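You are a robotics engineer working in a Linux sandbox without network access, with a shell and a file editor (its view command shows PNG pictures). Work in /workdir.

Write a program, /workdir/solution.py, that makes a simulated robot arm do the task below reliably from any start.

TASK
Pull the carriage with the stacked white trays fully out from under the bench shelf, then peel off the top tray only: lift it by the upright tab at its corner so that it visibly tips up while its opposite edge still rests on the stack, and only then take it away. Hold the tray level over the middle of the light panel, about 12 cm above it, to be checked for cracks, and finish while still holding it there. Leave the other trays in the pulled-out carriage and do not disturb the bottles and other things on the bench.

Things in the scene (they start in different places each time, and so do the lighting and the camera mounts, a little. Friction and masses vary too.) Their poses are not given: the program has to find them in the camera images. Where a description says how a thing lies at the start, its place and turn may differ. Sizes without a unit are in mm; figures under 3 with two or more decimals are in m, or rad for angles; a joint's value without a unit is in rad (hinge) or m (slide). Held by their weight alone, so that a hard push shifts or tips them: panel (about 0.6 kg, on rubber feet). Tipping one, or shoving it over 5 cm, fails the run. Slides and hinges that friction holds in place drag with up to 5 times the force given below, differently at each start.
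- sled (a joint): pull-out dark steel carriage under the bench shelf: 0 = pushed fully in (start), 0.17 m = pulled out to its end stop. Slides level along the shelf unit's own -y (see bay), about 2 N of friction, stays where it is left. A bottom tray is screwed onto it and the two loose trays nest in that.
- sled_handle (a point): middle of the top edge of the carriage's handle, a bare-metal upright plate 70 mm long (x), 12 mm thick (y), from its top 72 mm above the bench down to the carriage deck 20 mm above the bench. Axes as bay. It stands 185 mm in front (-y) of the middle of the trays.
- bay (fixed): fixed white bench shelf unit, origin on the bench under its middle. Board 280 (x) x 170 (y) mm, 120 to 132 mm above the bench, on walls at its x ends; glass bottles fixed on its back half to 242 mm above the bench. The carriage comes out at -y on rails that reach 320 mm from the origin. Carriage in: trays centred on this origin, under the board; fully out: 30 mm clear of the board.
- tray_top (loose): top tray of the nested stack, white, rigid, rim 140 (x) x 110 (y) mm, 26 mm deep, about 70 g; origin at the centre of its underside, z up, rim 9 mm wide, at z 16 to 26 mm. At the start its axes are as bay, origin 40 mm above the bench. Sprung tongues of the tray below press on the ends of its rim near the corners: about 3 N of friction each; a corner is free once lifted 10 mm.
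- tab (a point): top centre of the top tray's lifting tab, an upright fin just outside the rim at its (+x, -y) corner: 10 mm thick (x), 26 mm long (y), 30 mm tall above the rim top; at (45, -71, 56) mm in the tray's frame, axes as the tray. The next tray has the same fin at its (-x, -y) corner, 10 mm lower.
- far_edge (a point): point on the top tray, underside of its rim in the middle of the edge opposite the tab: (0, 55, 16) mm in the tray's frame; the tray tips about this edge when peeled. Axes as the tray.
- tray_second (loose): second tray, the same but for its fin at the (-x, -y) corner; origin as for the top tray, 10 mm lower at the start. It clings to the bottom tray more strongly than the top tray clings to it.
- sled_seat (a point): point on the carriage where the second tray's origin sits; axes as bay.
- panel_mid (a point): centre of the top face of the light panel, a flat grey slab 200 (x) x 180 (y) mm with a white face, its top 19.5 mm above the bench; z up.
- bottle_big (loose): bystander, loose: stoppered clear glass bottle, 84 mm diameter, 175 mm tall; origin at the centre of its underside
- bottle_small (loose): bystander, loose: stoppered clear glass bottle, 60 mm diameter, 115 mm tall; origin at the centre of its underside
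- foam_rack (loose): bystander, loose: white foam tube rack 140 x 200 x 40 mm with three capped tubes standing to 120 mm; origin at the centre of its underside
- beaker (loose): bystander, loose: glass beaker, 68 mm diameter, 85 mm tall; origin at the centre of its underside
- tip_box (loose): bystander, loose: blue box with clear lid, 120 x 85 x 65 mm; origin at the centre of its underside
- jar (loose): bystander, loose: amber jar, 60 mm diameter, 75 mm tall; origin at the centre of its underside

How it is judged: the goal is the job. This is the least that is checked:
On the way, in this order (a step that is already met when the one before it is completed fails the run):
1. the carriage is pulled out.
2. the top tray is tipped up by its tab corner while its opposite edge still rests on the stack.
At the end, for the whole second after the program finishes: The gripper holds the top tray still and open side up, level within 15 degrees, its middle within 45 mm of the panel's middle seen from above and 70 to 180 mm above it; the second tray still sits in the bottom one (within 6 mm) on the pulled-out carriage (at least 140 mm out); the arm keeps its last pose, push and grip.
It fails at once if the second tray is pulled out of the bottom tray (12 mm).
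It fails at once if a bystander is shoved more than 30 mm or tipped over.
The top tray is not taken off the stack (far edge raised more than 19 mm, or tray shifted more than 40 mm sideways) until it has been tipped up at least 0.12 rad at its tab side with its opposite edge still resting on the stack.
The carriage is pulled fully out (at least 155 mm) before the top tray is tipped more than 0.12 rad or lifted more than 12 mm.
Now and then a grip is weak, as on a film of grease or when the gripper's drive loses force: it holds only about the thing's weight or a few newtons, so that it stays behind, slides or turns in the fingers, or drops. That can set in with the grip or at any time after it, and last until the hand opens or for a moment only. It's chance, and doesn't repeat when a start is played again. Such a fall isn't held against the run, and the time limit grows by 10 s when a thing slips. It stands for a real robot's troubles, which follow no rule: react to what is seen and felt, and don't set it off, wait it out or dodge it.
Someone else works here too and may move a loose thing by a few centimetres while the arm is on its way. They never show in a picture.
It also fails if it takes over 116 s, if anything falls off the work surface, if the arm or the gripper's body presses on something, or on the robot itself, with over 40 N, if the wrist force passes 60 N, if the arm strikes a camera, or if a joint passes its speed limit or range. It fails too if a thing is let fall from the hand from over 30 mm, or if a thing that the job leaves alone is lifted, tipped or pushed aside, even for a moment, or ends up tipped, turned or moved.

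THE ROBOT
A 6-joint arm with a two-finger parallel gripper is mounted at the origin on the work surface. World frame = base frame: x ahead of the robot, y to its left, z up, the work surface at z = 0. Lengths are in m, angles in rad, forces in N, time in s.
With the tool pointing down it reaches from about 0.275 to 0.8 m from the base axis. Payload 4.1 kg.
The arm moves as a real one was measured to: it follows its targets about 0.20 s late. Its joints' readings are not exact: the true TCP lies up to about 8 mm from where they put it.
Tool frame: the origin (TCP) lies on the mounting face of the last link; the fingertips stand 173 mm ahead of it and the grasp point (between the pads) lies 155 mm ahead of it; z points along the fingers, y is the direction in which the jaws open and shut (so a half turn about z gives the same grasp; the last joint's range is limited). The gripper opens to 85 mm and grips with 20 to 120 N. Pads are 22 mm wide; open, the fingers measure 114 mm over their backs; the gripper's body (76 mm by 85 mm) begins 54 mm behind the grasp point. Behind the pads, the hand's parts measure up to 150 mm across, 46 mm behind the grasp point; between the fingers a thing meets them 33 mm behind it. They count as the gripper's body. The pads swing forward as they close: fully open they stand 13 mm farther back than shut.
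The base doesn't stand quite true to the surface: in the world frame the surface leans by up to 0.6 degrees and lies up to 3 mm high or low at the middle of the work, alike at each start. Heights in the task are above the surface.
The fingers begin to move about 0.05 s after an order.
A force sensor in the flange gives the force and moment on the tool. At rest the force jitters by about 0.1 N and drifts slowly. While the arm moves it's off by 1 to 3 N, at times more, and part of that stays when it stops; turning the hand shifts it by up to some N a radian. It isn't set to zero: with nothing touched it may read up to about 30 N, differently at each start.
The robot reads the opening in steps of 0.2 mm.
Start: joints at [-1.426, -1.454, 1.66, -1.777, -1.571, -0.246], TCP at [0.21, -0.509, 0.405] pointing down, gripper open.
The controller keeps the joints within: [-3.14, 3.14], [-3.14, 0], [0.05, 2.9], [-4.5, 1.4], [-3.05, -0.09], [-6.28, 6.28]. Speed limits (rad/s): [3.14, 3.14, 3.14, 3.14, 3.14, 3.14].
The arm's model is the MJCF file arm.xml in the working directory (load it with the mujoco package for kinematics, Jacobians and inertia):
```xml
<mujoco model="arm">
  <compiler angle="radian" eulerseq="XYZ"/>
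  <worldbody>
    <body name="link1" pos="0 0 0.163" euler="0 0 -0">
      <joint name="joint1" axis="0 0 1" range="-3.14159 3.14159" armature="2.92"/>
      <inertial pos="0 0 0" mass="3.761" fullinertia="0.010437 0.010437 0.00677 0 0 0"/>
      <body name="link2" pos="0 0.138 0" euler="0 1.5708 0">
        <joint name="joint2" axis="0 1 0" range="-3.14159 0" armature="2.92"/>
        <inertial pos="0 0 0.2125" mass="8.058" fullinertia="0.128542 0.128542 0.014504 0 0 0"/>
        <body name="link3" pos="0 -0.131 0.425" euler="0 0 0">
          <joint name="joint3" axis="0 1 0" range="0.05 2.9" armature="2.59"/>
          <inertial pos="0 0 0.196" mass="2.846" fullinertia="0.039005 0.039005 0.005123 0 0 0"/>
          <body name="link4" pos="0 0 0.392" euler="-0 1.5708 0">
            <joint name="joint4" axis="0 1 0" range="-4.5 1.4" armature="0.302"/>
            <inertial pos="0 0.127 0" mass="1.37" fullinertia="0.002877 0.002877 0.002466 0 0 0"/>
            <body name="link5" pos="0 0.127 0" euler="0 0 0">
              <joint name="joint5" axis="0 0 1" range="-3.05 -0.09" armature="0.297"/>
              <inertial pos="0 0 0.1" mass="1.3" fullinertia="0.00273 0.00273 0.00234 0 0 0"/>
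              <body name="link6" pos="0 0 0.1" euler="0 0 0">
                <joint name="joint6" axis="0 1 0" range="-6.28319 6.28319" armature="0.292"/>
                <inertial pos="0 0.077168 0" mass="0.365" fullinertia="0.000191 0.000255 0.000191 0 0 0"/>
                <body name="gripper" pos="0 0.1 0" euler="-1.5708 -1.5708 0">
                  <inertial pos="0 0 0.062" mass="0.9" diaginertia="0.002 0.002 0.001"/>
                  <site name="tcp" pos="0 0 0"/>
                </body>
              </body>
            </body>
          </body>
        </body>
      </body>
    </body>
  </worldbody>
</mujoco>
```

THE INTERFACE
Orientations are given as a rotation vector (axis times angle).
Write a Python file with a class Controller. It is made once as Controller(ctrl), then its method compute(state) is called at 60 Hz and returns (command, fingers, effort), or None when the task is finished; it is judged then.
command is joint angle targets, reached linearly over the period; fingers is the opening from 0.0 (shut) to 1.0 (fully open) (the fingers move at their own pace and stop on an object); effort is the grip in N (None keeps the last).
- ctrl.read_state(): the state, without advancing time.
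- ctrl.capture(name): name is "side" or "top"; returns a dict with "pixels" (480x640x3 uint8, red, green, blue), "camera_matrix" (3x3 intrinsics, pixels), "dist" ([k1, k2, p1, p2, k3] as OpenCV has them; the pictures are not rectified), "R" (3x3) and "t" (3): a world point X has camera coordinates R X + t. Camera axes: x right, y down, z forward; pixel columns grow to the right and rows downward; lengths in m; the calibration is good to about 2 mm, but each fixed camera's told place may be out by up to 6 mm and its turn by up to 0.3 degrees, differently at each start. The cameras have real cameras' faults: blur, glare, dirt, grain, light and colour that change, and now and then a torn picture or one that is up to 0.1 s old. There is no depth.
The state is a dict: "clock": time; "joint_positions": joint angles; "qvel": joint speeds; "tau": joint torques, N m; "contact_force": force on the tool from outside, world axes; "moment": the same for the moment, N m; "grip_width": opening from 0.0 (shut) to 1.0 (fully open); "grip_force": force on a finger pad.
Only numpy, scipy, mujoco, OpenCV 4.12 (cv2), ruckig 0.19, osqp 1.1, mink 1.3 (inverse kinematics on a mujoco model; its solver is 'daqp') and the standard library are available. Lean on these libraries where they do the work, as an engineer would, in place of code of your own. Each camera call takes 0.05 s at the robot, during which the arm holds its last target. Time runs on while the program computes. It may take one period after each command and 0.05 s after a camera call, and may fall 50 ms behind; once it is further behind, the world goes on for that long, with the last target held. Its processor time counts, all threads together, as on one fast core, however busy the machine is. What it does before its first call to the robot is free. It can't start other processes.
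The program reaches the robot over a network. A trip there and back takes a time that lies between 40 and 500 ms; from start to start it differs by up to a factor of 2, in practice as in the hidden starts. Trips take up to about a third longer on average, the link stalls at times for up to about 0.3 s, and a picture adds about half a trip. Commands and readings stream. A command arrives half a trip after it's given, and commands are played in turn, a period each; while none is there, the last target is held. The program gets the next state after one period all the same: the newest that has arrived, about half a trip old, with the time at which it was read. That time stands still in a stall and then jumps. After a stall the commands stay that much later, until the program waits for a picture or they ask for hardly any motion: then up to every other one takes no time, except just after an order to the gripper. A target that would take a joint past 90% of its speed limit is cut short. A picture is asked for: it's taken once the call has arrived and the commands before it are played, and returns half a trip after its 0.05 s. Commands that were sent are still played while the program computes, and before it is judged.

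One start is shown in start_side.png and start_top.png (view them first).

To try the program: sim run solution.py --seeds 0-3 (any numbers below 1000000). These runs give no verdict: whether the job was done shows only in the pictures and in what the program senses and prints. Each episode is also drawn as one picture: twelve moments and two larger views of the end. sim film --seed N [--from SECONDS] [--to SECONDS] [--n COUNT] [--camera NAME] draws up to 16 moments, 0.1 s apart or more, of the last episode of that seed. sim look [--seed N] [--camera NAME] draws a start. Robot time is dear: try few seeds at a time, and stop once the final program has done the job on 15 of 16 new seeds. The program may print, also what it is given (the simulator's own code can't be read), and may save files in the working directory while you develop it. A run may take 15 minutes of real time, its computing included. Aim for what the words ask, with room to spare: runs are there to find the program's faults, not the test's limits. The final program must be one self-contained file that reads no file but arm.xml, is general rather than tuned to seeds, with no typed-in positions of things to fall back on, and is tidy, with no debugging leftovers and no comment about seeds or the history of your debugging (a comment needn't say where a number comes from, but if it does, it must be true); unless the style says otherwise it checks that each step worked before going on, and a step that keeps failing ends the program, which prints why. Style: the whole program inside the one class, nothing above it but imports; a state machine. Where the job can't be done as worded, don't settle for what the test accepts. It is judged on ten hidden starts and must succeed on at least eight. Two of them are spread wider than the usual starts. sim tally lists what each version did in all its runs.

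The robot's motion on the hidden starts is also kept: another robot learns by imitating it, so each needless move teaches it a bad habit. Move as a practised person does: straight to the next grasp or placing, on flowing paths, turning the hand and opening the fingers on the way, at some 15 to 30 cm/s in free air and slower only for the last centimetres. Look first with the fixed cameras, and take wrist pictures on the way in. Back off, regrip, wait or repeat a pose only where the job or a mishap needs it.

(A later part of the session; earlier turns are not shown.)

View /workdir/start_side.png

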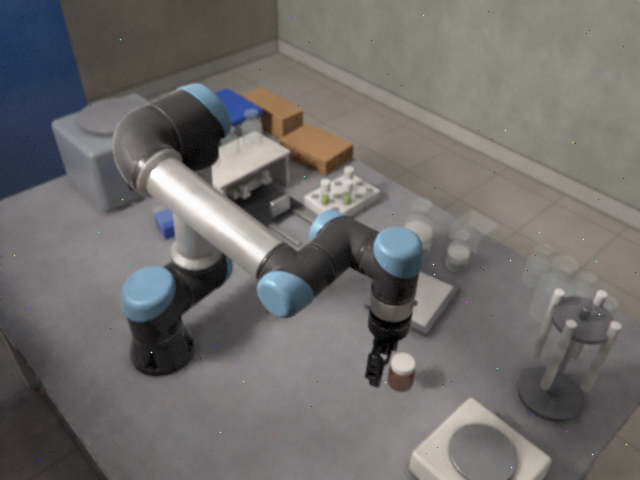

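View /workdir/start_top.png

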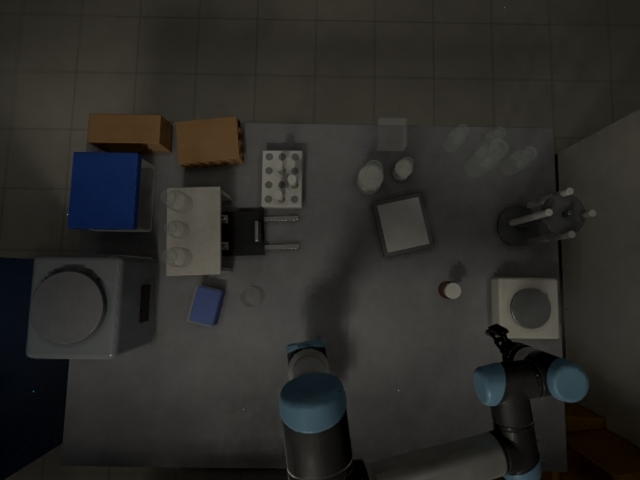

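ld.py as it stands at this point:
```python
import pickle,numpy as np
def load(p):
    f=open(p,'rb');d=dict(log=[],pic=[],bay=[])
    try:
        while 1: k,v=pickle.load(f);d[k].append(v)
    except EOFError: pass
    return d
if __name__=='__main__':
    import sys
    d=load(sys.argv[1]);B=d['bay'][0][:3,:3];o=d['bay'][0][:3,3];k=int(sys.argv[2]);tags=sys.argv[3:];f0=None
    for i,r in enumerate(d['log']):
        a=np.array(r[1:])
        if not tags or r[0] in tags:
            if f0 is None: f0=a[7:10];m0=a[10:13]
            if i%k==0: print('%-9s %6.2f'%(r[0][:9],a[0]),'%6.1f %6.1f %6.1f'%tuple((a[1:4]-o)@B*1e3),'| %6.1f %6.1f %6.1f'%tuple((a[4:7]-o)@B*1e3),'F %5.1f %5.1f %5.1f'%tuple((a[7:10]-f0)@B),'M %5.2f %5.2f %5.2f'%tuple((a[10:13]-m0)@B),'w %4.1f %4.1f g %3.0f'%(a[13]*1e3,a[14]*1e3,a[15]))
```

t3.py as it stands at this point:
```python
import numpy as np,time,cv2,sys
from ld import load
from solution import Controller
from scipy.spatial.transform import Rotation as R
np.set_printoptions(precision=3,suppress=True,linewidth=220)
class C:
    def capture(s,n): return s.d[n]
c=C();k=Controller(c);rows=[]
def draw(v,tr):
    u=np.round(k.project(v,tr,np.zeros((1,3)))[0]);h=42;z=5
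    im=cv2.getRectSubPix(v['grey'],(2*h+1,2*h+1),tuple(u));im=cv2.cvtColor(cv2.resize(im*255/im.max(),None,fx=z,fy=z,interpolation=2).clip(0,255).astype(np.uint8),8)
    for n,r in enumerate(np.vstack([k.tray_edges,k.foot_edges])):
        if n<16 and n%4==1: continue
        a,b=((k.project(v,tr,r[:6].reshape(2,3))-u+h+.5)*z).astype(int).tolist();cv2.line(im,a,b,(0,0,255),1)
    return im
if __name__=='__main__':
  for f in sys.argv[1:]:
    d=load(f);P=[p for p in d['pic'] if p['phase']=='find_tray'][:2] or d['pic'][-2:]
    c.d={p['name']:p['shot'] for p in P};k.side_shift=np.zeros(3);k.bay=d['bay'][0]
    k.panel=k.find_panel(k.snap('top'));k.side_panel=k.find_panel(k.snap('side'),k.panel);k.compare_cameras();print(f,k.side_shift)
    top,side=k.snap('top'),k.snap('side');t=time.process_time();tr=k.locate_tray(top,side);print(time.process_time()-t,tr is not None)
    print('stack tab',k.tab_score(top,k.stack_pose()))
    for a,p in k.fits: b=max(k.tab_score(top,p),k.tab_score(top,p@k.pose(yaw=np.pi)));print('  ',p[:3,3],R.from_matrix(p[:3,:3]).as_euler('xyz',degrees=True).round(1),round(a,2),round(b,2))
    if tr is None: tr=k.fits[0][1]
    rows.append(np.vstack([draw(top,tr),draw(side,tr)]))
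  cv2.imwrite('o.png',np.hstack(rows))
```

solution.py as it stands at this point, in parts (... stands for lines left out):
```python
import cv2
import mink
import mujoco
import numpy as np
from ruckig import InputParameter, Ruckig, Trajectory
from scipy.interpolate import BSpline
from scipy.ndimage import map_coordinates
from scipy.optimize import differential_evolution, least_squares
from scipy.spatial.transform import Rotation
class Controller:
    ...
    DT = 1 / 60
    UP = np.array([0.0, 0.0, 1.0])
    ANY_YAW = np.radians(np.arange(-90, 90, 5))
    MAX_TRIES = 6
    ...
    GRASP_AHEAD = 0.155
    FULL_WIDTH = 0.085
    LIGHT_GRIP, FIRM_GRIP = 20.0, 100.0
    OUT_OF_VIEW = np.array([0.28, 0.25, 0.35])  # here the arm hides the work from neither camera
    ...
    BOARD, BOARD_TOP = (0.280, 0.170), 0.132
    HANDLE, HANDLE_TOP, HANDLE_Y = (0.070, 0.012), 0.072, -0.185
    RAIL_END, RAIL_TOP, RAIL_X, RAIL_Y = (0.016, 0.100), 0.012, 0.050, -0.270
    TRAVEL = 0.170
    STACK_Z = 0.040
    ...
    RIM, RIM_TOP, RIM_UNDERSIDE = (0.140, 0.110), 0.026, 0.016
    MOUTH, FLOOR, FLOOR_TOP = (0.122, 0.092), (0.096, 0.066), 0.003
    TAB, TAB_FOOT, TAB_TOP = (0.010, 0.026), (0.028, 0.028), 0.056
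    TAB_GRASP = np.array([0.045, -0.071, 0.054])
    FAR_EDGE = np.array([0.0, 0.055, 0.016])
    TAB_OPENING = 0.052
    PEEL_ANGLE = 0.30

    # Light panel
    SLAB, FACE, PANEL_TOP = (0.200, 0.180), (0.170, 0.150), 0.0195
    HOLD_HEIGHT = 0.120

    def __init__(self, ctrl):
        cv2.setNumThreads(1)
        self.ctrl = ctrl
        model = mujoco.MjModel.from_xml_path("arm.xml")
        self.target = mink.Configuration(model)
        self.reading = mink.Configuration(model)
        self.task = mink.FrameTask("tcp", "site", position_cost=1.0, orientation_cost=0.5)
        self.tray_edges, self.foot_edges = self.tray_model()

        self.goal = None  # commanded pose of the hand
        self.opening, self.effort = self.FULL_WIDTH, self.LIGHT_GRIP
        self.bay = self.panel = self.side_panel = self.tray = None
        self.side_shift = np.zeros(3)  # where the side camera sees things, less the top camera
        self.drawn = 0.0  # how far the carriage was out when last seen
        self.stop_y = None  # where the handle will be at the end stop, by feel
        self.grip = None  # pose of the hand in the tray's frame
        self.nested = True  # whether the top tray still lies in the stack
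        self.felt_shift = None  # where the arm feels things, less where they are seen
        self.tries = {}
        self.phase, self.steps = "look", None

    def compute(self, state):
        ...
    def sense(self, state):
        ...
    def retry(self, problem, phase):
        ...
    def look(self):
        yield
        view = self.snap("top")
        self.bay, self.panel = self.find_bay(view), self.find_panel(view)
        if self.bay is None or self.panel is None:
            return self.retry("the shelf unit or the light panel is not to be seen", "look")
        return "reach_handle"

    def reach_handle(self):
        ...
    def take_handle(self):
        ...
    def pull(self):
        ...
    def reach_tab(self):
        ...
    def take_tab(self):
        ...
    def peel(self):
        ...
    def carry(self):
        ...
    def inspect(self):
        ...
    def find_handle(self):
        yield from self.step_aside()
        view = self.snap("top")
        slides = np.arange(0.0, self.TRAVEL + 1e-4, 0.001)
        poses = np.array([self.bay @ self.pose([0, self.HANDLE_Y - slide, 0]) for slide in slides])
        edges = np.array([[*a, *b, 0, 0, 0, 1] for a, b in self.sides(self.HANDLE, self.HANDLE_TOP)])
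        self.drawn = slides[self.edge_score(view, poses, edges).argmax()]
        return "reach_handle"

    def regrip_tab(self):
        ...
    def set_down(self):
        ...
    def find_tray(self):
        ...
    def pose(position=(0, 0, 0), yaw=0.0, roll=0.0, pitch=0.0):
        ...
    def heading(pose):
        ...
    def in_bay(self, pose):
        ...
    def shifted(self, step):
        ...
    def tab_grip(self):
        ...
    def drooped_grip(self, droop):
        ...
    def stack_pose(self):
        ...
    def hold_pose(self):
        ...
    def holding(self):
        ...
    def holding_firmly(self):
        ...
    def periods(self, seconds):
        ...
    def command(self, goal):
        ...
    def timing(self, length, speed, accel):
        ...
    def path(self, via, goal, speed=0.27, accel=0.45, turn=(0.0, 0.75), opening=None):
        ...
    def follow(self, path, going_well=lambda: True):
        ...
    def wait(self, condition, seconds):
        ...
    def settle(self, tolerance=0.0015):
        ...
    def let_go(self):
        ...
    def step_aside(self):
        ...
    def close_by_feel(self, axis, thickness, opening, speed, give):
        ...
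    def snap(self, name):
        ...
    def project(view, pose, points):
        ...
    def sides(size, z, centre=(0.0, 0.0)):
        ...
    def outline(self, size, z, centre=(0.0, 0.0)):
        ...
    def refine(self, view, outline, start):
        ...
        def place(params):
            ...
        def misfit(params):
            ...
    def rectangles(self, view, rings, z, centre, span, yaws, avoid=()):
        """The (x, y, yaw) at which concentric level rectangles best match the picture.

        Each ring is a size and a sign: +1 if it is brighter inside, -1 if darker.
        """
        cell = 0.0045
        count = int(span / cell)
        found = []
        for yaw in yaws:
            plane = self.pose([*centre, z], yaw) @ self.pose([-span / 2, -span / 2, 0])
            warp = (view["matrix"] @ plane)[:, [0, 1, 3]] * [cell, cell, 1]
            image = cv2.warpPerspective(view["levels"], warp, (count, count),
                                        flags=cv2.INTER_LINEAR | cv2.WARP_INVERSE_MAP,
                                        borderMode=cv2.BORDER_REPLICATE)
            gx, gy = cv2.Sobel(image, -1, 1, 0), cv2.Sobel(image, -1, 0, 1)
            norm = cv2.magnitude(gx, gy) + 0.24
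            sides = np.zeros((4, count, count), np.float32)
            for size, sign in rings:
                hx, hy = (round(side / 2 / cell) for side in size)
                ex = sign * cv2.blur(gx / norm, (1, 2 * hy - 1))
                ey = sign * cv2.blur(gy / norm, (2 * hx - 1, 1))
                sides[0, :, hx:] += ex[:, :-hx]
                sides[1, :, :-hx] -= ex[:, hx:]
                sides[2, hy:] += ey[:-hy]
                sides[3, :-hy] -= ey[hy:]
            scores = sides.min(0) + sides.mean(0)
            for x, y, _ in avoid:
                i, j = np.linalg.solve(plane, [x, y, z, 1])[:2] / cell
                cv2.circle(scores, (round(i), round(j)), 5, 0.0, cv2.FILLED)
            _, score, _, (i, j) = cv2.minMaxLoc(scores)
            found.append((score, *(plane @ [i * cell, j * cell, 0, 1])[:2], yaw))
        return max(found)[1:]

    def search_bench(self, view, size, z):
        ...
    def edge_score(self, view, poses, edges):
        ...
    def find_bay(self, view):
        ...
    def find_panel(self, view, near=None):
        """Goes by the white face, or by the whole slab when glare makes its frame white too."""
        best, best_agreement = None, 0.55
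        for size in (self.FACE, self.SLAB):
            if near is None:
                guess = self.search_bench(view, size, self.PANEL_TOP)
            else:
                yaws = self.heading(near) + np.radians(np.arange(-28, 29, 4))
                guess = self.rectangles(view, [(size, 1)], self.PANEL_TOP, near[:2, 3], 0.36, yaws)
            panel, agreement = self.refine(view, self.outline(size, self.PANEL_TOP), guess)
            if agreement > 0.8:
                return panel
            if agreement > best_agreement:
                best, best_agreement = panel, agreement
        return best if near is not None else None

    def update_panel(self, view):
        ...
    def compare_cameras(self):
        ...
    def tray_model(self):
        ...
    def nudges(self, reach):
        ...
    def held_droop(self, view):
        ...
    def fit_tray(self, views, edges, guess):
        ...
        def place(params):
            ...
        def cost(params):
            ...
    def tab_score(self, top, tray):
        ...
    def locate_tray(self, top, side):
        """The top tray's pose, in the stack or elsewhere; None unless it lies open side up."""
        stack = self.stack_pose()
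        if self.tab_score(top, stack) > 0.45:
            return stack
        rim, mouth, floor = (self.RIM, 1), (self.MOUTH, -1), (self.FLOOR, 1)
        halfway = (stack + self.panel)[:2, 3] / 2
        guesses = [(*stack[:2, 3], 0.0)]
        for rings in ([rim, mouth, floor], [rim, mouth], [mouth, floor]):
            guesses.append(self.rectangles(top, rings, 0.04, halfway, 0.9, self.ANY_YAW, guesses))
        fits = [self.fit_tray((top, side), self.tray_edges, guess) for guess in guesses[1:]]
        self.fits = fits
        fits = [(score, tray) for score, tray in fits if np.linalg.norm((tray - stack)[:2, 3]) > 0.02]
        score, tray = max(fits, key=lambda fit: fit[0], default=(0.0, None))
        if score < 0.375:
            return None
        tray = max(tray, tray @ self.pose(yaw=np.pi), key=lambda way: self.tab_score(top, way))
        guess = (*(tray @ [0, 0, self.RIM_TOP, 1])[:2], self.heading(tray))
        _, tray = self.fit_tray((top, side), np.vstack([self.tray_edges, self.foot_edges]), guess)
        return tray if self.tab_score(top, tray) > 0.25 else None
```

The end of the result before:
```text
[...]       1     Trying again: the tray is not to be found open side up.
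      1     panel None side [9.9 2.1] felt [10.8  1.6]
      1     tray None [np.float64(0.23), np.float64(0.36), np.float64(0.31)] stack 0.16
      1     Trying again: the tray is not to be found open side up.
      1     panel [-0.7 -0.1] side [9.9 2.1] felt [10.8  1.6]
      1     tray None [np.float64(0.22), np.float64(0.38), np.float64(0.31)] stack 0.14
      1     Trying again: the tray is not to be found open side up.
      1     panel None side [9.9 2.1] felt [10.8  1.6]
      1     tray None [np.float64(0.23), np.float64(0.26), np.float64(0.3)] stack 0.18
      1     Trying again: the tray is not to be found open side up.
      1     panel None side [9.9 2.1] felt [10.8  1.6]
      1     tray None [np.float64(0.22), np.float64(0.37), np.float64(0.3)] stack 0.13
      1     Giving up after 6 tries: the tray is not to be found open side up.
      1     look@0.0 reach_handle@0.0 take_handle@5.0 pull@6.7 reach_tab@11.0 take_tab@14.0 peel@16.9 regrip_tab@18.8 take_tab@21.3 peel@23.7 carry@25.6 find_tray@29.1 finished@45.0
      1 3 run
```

```bash
cd /workdir; cp data/r_54_23.pkl data/r_61_23.pkl drops; python ld.py data/r_48_34.pkl 8 regrip_tab; python ld.py data/r_48_34.pkl 3 carry | sed -n 44,62p; cat > show.py <<'E'
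from ld import load
import numpy as np,cv2,sys
T=[]
for a in sys.argv[1:]:
  f,ph=a.split(':')
  for n in ('top','side'):
    p=([p for p in load(f)['pic'] if p['phase']==ph and p['name']==n] or [p for p in load(f)['pic'] if p['name']==n])[0]
    im=p['shot']['pixels'];im=(im[190:410,300:520] if n=='side' else im[110:330,290:510]).astype(float)
    T.append(cv2.resize((255*np.clip(im/np.percentile(im,99.8),0,1)).astype(np.uint8),None,fx=3,fy=3,interpolation=2))
cv2.imwrite('o.png',np.vstack([np.hstack(T[::2]),np.hstack(T[1::2])])[...,::-1])
E
python show.py data/r_54_23.pkl:find_tray data/r_61_23.pkl:find_tray data/r_48_34.pkl:inspect
```

View /workdir/o.png

```text
regrip_ta  17.23   48.1 -221.0  129.3 |   48.1 -221.9  127.8 F   0.3   0.2  -0.9 M  0.04  0.05 -0.01 w  0.0  7.8 g  99
regrip_ta  17.32   48.1 -222.4  126.3 |   48.1 -221.2  128.8 F   0.3   0.5  -1.3 M  0.10  0.03 -0.01 w  0.0  7.8 g  99
regrip_ta  17.48   48.1 -225.5  119.8 |   48.1 -220.8  129.4 F   0.7   0.2  -0.9 M  0.18  0.01 -0.00 w  0.0  7.8 g  99
regrip_ta  17.62   48.1 -228.9  112.7 |   48.1 -220.8  129.5 F   0.9   0.6  -0.7 M  0.13 -0.06 -0.04 w  0.0  7.8 g  99
regrip_ta  17.67   48.1 -232.3  105.5 |   48.1 -220.8  129.5 F   1.0  -0.1  -0.9 M -0.06 -0.08 -0.02 w  0.0  7.8 g  99
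regrip_ta  17.86   48.1 -235.5   98.7 |   48.1 -222.0  127.4 F   0.5  -1.5  -1.4 M -0.62 -0.13  0.01 w  0.0  7.8 g  99
regrip_ta  17.93   48.1 -237.5   94.6 |   48.1 -222.8  125.5 F   1.8  -1.3  -1.4 M -0.56 -0.10 -0.01 w  0.0  7.8 g  99
regrip_ta  18.15   48.1 -237.8   94.0 |   48.2 -227.3  116.0 F   1.4   0.0   0.9 M -0.31 -0.08 -0.04 w  0.0  7.8 g  99
regrip_ta  18.28   48.1 -237.8   94.0 |   48.2 -229.7  111.1 F   1.1  -0.1   0.6 M -0.20  0.05 -0.04 w  0.0  7.8 g  99
regrip_ta  18.35   48.1 -237.8   94.0 |   48.2 -230.6  108.9 F   0.4  -0.4   1.4 M -0.19  0.02 -0.07 w  0.0  7.8 g  99
regrip_ta  18.53   48.1 -237.8   94.0 |   49.5 -234.1  102.5 F  -4.9  -2.8  37.9 M -1.13  0.75  0.16 w  0.0  7.8 g 105
regrip_ta  18.65   48.1 -237.8   94.0 |   50.2 -235.9   99.5 F   1.3   2.9   6.2 M -0.15  0.70 -0.03 w  0.0  7.8 g  97
regrip_ta  18.81   48.1 -237.8   94.0 |   48.2 -237.4   94.8 F   1.8   0.1  -0.0 M -0.44  0.00 -0.12 w 52.0  7.8 g  99
regrip_ta  18.95   48.1 -237.8   94.0 |   48.1 -237.7   94.2 F   1.3   0.4  -0.5 M -0.56  0.00 -0.12 w 52.0  7.8 g  99
regrip_ta  19.07   48.1 -237.8   94.0 |   48.1 -237.7   94.1 F   1.2   0.3  -0.3 M -0.64  0.01 -0.12 w 52.0  7.8 g  99
regrip_ta  19.23   48.1 -237.8   94.0 |   48.1 -237.7   94.0 F   1.5   0.0  -1.4 M -0.75 -0.08 -0.09 w 52.0 12.5 g   0
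regrip_ta  19.35   48.1 -237.8   94.0 |   48.1 -237.7   94.0 F   1.5   0.1  -1.3 M -0.75 -0.08 -0.08 w 52.0 31.0 g   0
carry      25.54  201.3 -498.1  218.4 |  138.9 -383.4  227.9 F   0.4  -0.5  -0.0 M -0.31  0.01 -0.05 w  0.0  7.8 g  99
carry      25.59  204.6 -504.2  216.4 |  145.3 -395.0  228.1 F  -0.4  -0.4  -0.8 M -0.33  0.01 -0.06 w  0.0  7.8 g  99
carry      25.64  207.7 -509.7  214.3 |  151.6 -406.4  228.1 F   0.6   0.7  -0.9 M -0.36  0.03 -0.05 w  0.0  7.8 g  99
carry      25.71  210.4 -514.6  212.1 |  159.8 -421.3  227.7 F  -0.7   1.3   0.2 M -0.39  0.02 -0.04 w  0.0  7.8 g  99
carry      25.76  212.7 -518.8  209.7 |  165.6 -432.0  227.2 F  -1.0  -1.0   0.9 M -0.39  0.00 -0.09 w  0.0  7.8 g  99
carry      25.81  214.6 -522.3  207.1 |  171.2 -442.3  226.6 F  -0.5  -0.4  -0.5 M -0.39 -0.00 -0.07 w  0.0  7.8 g  99
carry      25.86  216.1 -525.1  204.4 |  176.6 -452.1  225.8 F  -1.3   1.3   0.1 M -0.34  0.08 -0.05 w  0.0 10.1 g   0
carry      25.88  217.3 -527.1  201.8 |  179.2 -456.8  225.3 F  -0.1   1.1   0.3 M -0.34  0.05 -0.07 w  0.0 10.2 g   0
carry      25.88  218.0 -528.4  199.3 |  179.2 -456.8  225.3 F  -0.1   1.1   0.3 M -0.34  0.05 -0.07 w  0.0 10.2 g   0
carry      25.92  218.4 -529.1  197.2 |  182.5 -462.8  224.6 F   0.7  -0.4  -3.1 M -1.06 -0.30 -0.04 w  0.0  9.1 g  26
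carry      25.97  218.5 -529.4  195.6 |  187.1 -471.5  223.3 F  -0.5  -0.2  -1.0 M -0.48 -0.05 -0.07 w  0.0  6.7 g  99
carry      26.07  218.6 -529.5  194.5 |  196.3 -488.3  220.2 F   0.1  -0.7  -0.4 M -0.40  0.01 -0.07 w  0.0  6.7 g  99
carry      26.13  218.6 -529.5  193.9 |  200.6 -496.2  218.1 F  -0.5  -0.4  -0.0 M -0.41  0.00 -0.07 w  0.0  6.7 g  99
carry      26.18  218.6 -529.6  193.6 |  203.9 -502.3  216.1 F  -0.4  -0.2   0.4 M -0.41 -0.01 -0.06 w  0.0  6.7 g  99
carry      26.26  218.6 -529.6  193.5 |  208.2 -510.4  212.9 F   0.2   0.7  -0.1 M -0.41  0.02 -0.06 w  0.0  6.7 g  99
carry      26.31  218.6 -529.6  193.5 |  210.7 -514.9  210.6 F   0.5   0.5   1.2 M -0.42 -0.01 -0.06 w  0.0  6.7 g  99
carry      26.35  218.6 -529.6  193.5 |  212.5 -518.2  208.6 F   0.5   0.0   0.5 M -0.42 -0.01 -0.08 w  0.0  6.7 g  99
carry      26.35  218.6 -529.6  193.5 |  212.5 -518.2  208.6 F   0.5   0.0   0.5 M -0.42 -0.01 -0.08 w  0.0  6.7 g  99
carry      26.39  218.6 -529.6  193.5 |  214.0 -520.9  206.5 F   0.8  -0.0   0.7 M -0.42 -0.01 -0.07 w  0.0  6.7 g  99
```

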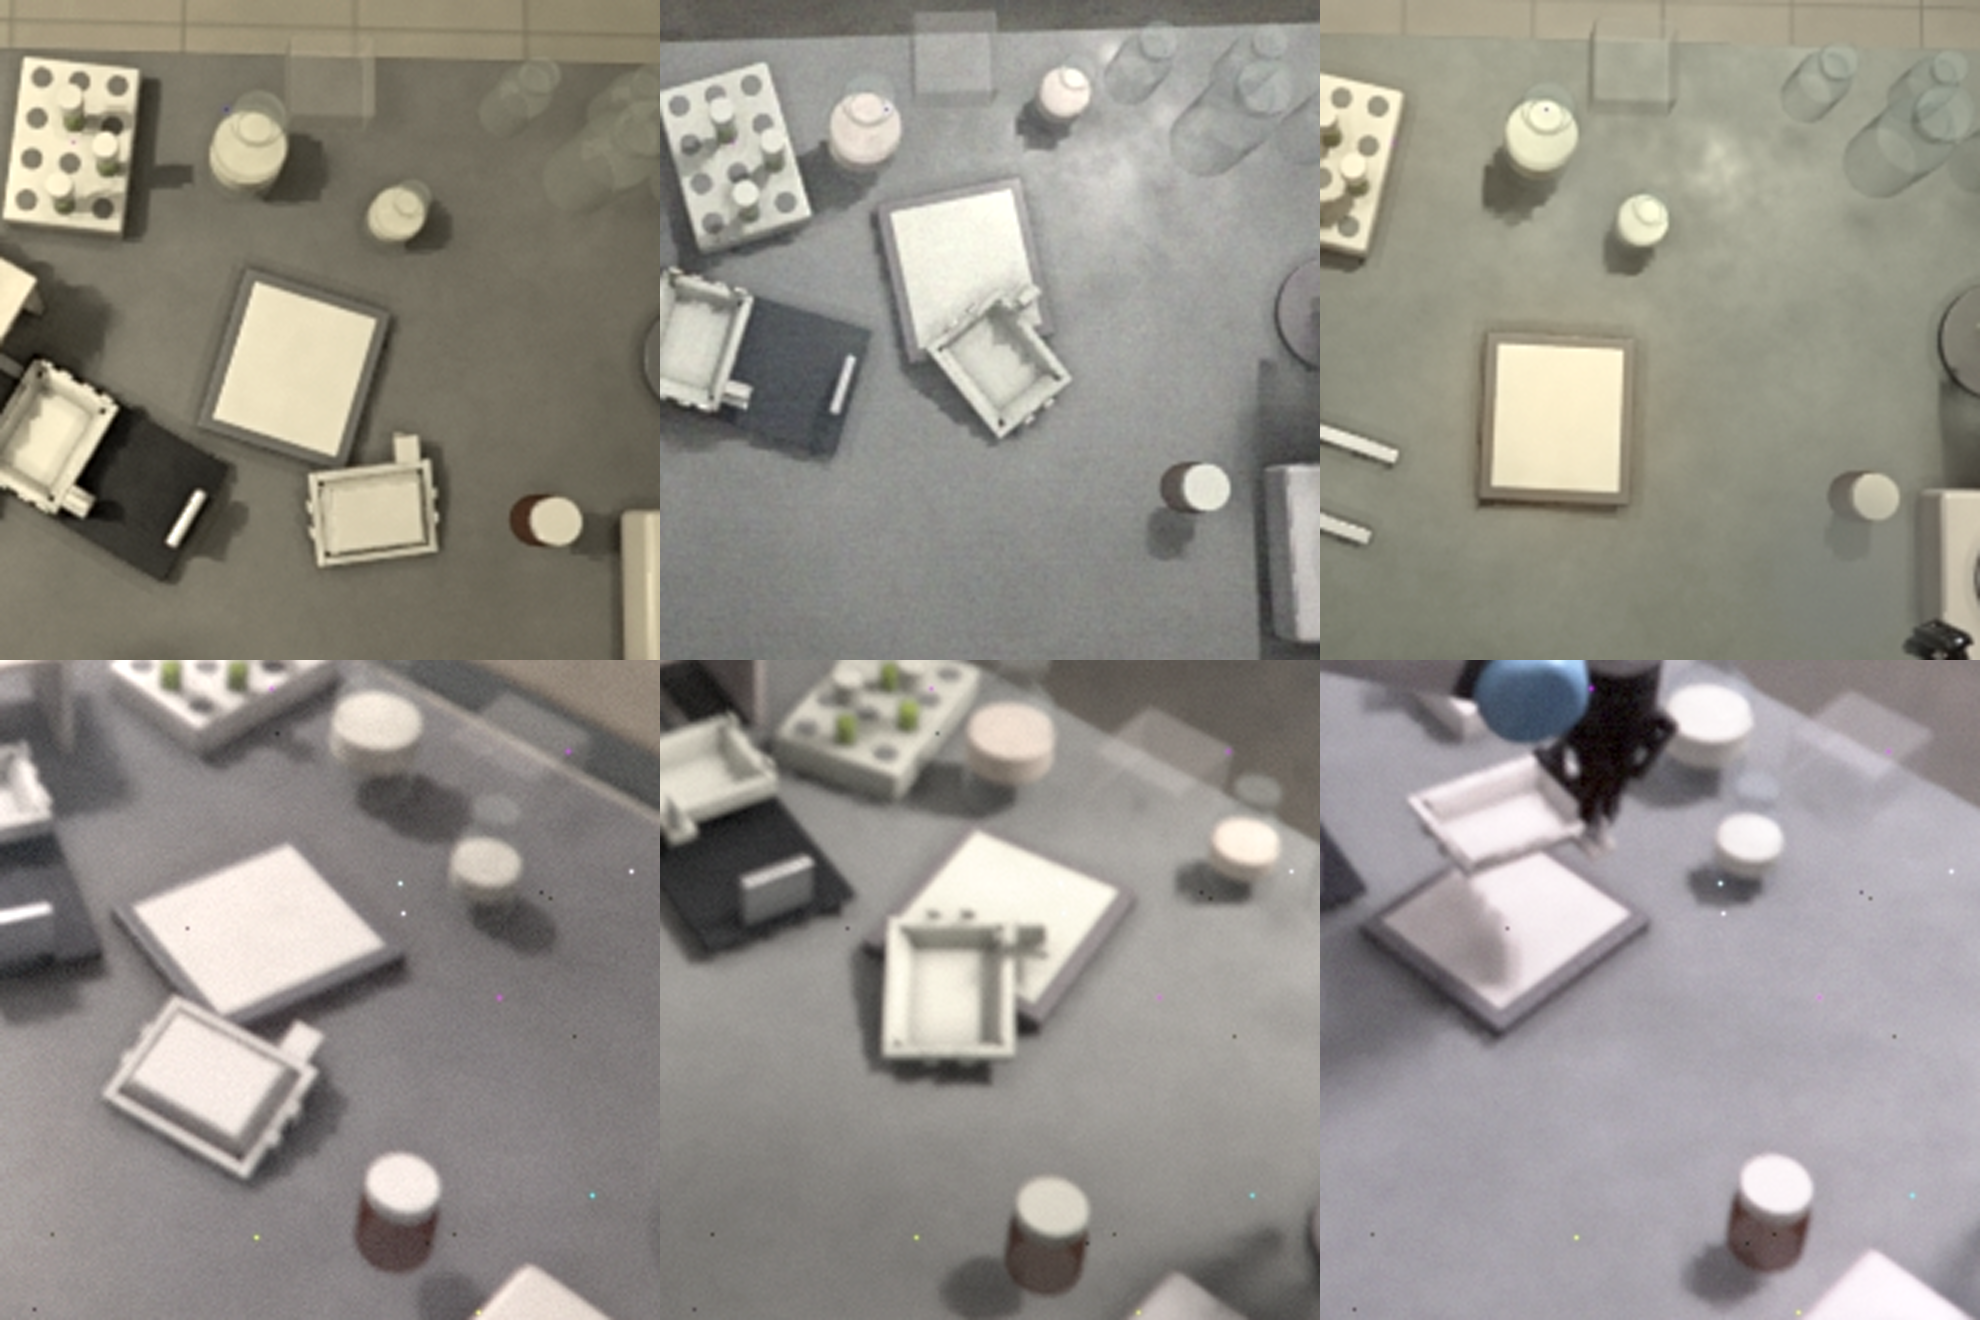

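```bash
cd /workdir; cat > t5.py <<'E'
from t3 import *
d=load('drops/r_56_31.pkl')
for p in d['pic']:
    c.d={p['name']:p['shot']};v=k.snap(p['name'])
    if p['phase']=='look': pan=k.find_panel(v)
    if p['name']=='top': continue
    for sz in (k.FACE,k.SLAB,(.194,.174)):
        g=k.rectangles(v,[(sz,1)],k.PANEL_TOP,pan[:2,3],.36,k.heading(pan)+np.radians(np.arange(-28,29,4)))
        q,a=k.refine(v,k.outline(sz,k.PANEL_TOP),g);print(p['phase'],sz,np.array(g),q[:2,3],a)
E
python t5.py; sed -i 's/k.side_panel=k.find_panel/k.panel=k.panel if k.panel is not None else pan0;k.side_panel=k.find_panel/; s/^    c.d={p\[.name.\]:p\[.shot.\] for p in P};/    c.d={"top":d["pic"][0]["shot"]};pan0=k.find_panel(k.snap("top"));c.d={p["name"]:p["shot"] for p in P};/' t3.py; python t3.py drops/r_61_23.pkl drops/r_54_23.pkl
```

View /workdir/o.png

```text
reach_tab (0.17, 0.15) [ 0.357 -0.372 -0.177] [ 0.353 -0.372] 0.5125
reach_tab (0.2, 0.18) [ 0.346 -0.379 -0.177] [ 0.351 -0.374] 0.48936170212765956
reach_tab (0.194, 0.174) [ 0.347 -0.375 -0.177] [ 0.348 -0.376] 0.9782608695652174
find_tray (0.17, 0.15) [ 0.357 -0.372 -0.177] [ 0.353 -0.372] 0.5
find_tray (0.2, 0.18) [ 0.346 -0.379 -0.177] [ 0.346 -0.373] 0.4787234042553192
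find_tray (0.194, 0.174) [ 0.347 -0.375 -0.177] [ 0.348 -0.376] 0.9891304347826086
inspect (0.17, 0.15) [ 0.358 -0.367 -0.177] [ 0.353 -0.372] 0.525
inspect (0.2, 0.18) [ 0.346 -0.379 -0.177] [ 0.347 -0.372] 0.4148936170212766
inspect (0.194, 0.174) [ 0.347 -0.375 -0.177] [ 0.348 -0.376] 0.7934782608695652
drops/r_61_23.pkl [0. 0. 0.]
1.9045056739999997 False
stack tab 0.1121934861134071
   [ 0.759 -0.022  0.026] [-28.6 -14.8 -28.2] 0.24 0.25
   [0.554 0.086 0.02 ] [-3.2  7.4 68.1] 0.39 0.18
   [ 0.811 -0.011  0.029] [-4.  -3.  15.8] 0.31 0.3
drops/r_54_23.pkl [ 0.002 -0.015  0.   ]
3.095078732 True
stack tab 0.16429892203140173
   [ 0.39  -0.297  0.001] [ 12.7  -0.  -81.6] 0.46 0.25
   [0.801 0.062 0.012] [ -2.    0.3 -94.9] 0.33 0.46
   [0.858 0.057 0.009] [17.5 -1.4 87. ] 0.33 0.49
```

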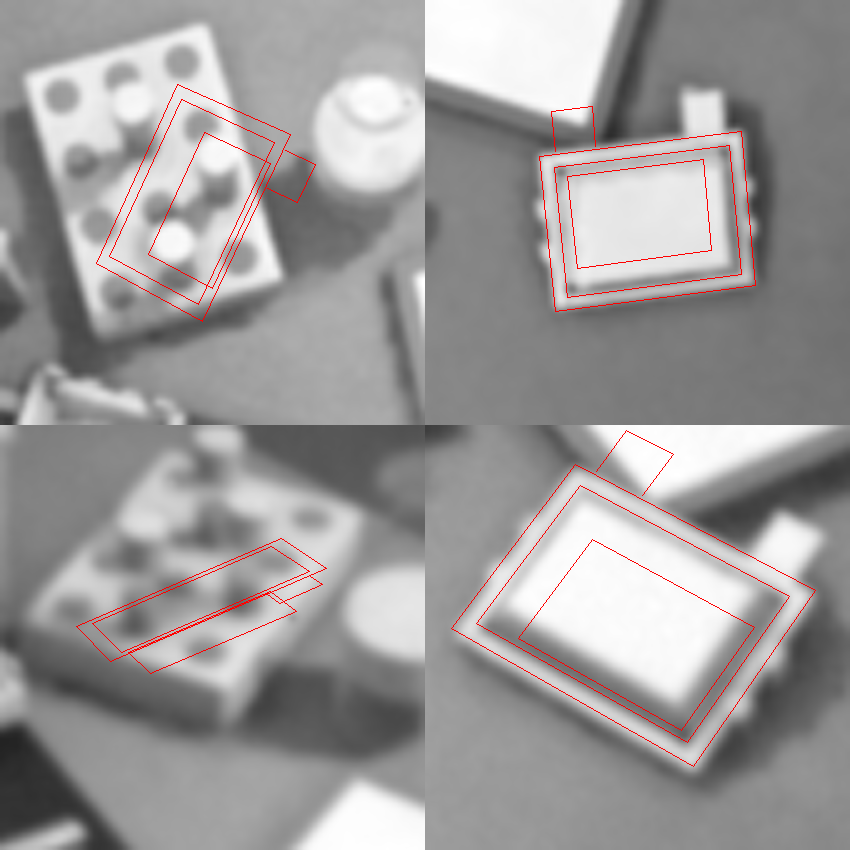

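```bash
cd /workdir; python - <<'E'
s=open('solution.py').read()
def rep(a,b):
    global s
    assert s.count(a)==1,a
    s=s.replace(a,b)
rep("SLAB, FACE, PANEL_TOP = (0.200, 0.180)","FRAME, FACE, PANEL_TOP = (0.194, 0.174)");rep("self.SLAB","self.FRAME")
rep("or by the whole slab when glare makes its frame white too","or by the frame around it when glare makes that white too")
rep("""        view = self.snap("top")
        self.bay, self.panel = self.find_bay(view), self.find_panel(view)
""","""        self.first_view = self.snap("top")
        self.bay, self.panel = self.find_bay(self.first_view), self.find_panel(self.first_view)
""")
rep("self.bay = self.panel = self.side_panel","self.first_view = self.bay = self.panel = self.side_panel")
rep("""        for rings in ([rim, mouth, floor], [rim, mouth], [mouth, floor]):
            guesses.append(self.rectangles(top, rings,""","""        changes = {**top, "levels": top["levels"] - self.first_view["levels"]}
        for rings in ([rim, mouth, floor], [rim], [rim, mouth], [mouth, floor]):
            guesses.append(self.rectangles(changes, rings,""")
rep("(round(i), round(j)), 5, 0.0","(round(i), round(j)), 8, 0.0")
rep("""        fits = [(score, tray) for score, tray in fits if np.linalg.norm((tray - stack)[:2, 3]) > 0.02]
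""","""        self.guesses=guesses
        fits = [(score, tray) for score, tray in fits if np.linalg.norm((tray - stack)[:2, 3]) > 0.03]
""")
rep("""        return tray if self.tab_score(top, tray) > 0.25 else None
""","""        # Upside down, the tray shows the same outline with the tab mirrored.
        mirrored = max(self.tab_score(top, tray @ self.pose([-2 * self.TAB_GRASP[0], 0, 0])),
                       self.tab_score(top, tray @ self.pose(yaw=np.pi) @ self.pose([-2 * self.TAB_GRASP[0], 0, 0])))
        print('tab',self.tab_score(top, tray),mirrored)
        return tray if self.tab_score(top, tray) > max(0.25, mirrored) else None
""")
open('solution.py','w').write(s)
s=open('t3.py').read()
s=s.replace('pan0=k.find_panel(k.snap("top"))','k.first_view=k.snap("top");k.fits=[];k.guesses=[];pan0=k.find_panel(k.first_view)').replace("if tr is None: tr=k.fits[0][1]","print(np.array(k.guesses).ravel())\n    if tr is None: tr=max(k.fits,key=lambda f:f[0])[1]").replace("z=5","z=3")
open('t3.py','w').write(s)
E
python t3.py drops/r_{61_23,54_23,53_32,53_21,54_33,46_25,56_29,57_29}.pkl
```

View /workdir/o.png

```text
drops/r_61_23.pkl [0. 0. 0.]
3.6961555340000003 False
stack tab 0.1121934861134071
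   [ 0.521 -0.043  0.046] [ 1.7  8.6 71.7] 0.31 0.24
   [0.562 0.089 0.041] [-20.8  -3.9 -24.2] 0.34 0.33
   [ 0.536 -0.044  0.027] [-3.5 17.2 69.1] 0.31 0.32
   [0.543 0.105 0.031] [ 18.5   0.4 -17.4] 0.33 0.42
[ 0.557  0.07   0.     0.505 -0.035  1.222  0.579  0.116 -0.349  0.54  -0.018  1.222  0.523  0.107 -0.349]
drops/r_54_23.pkl [ 0.002 -0.015  0.   ]
tab 0.25835428564515955 0.764931383290696
2.7466169580000006 False
stack tab 0.16429892203140173
   [ 0.39  -0.297  0.001] [ 12.7  -0.  -81.6] 0.46 0.25
   [ 0.412 -0.03   0.052] [-0.5 28.3 54.1] 0.33 0.19
   [ 0.407 -0.033  0.031] [-4.4 16.6 56.8] 0.33 0.16
   [0.478 0.094 0.03 ] [ 0.2 28.  63.5] 0.3 0.3
[ 0.462  0.081  0.     0.383 -0.294 -1.396  0.432 -0.004  1.047  0.395 -0.013  1.047  0.488  0.12   1.134]
drops/r_53_32.pkl [-0.002  0.004  0.   ]
tab 0.12474124482616483 0.6929967338241723
2.6438981549999987 False
stack tab 0.09059996975949959
   [0.412 0.067 0.003] [ 3.8 -3.6 61.5] 0.3 0.25
   [ 0.502 -0.362  0.012] [ -0.5  -2.4 -43.2] 0.41 0.12
   [0.382 0.075 0.06 ] [ 3.8 28.5 70.9] 0.27 0.27
   [0.026 0.054 0.038] [-22.9 -25.7 -49.9] 0.22 0.24
[ 0.452  0.171  0.     0.412  0.064  1.134  0.506 -0.356 -0.785  0.399  0.1    1.134  0.044  0.067 -0.785]
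drops/r_53_21.pkl [0.    0.002 0.   ]
tab 0.3305266489097202 0.3051875489258957
4.483805142999998 True
stack tab 0.10650314747196411
   [ 0.422 -0.07   0.033] [-6.8 18.3 60.5] 0.31 0.24
   [ 0.409 -0.389  0.002] [  0.5   0.7 -14.8] 0.51 0.34
   [ 0.427 -0.036  0.035] [ 1.8 27.8 69.8] 0.26 0.3
   [0.489 0.053 0.048] [-27.1  -5.7 -24.7] 0.32 0.44
[ 0.463  0.056  0.     0.405 -0.047  1.134  0.412 -0.384 -0.262  0.45  -0.008  1.222  0.498  0.07  -0.349]
drops/r_54_33.pkl [-0.003 -0.004  0.   ]
3.9790232290000027 False
stack tab 0.1447983513826937
   [0.561 0.042 0.015] [  0.6 -16.6 -92.2] 0.29 0.21
   [0.054 0.157 0.023] [ -0.   28.2 -67.5] 0.26 0.51
   [0.298 0.361 0.051] [ 2.  -1.3 75. ] 0.3 0.21
   [0.547 0.169 0.002] [ 5.4  0.7 -0.4] 0.35 0.25
[ 0.535  0.159  0.     0.543  0.068 -1.571  0.077  0.159 -1.222  0.294  0.376  1.309  0.566  0.185  0.   ]
drops/r_46_25.pkl [-0.006  0.006  0.   ]
tab 0.6869826178830151 0.37193940005313436
4.032554283 True
stack tab 0.15884096000375414
   [ 0.473 -0.04   0.008] [ 7.2 -6.5 88.7] 0.34 0.17
   [ 0.65  -0.211  0.019] [0.2 1.9 3.4] 0.5 0.67
   [ 0.653 -0.226  0.011] [15.6 -1.8  7. ] 0.37 0.67
   [0.433 0.153 0.059] [-3.1 -2.1 -6.3] 0.29 0.23
[ 0.455  0.077  0.     0.459 -0.039  1.484  0.65  -0.212  0.087  0.657 -0.25   0.175  0.434  0.15   0.   ]
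drops/r_56_29.pkl [0.009 0.004 0.   ]
tab 0.6555057583456763 0.13891503034161
3.4409079329999983 True
stack tab 0.10529117938900512
   [ 0.4   -0.152  0.   ] [ -1.4   0.7 -27. ] 0.49 0.65
   [0.44  0.03  0.033] [ 1.5  9.7 61.1] 0.3 0.23
   [0.499 0.17  0.021] [-17.1  -1.9 -30.3] 0.36 0.29
   [0.397 0.006 0.061] [-10.3  -3.5 -29.2] 0.3 0.25
[ 0.483  0.14   0.     0.399 -0.151 -0.436  0.438  0.035  1.047  0.51   0.186 -0.524  0.396  0.007 -0.524]
drops/r_57_29.pkl [-0.014  0.004  0.   ]
tab 0.7312845242729277 0.1981644339821788
3.763723614 True
stack tab 0.1743270936565456
   [ 0.629 -0.036 -0.001] [  0.5   0.7 -18.8] 0.49 0.74
   [0.509 0.013 0.018] [-10.8  15.6  66.2] 0.31 0.26
   [ 0.445 -0.331  0.014] [  4.1   2.1 -79. ] 0.24 0.13
   [0.538 0.1   0.049] [  6.5   1.7 -12.2] 0.28 0.37
[ 0.522  0.128  0.     0.625 -0.033 -0.349  0.507  0.039  1.222  0.455 -0.317 -1.396  0.545  0.084 -0.087]
```

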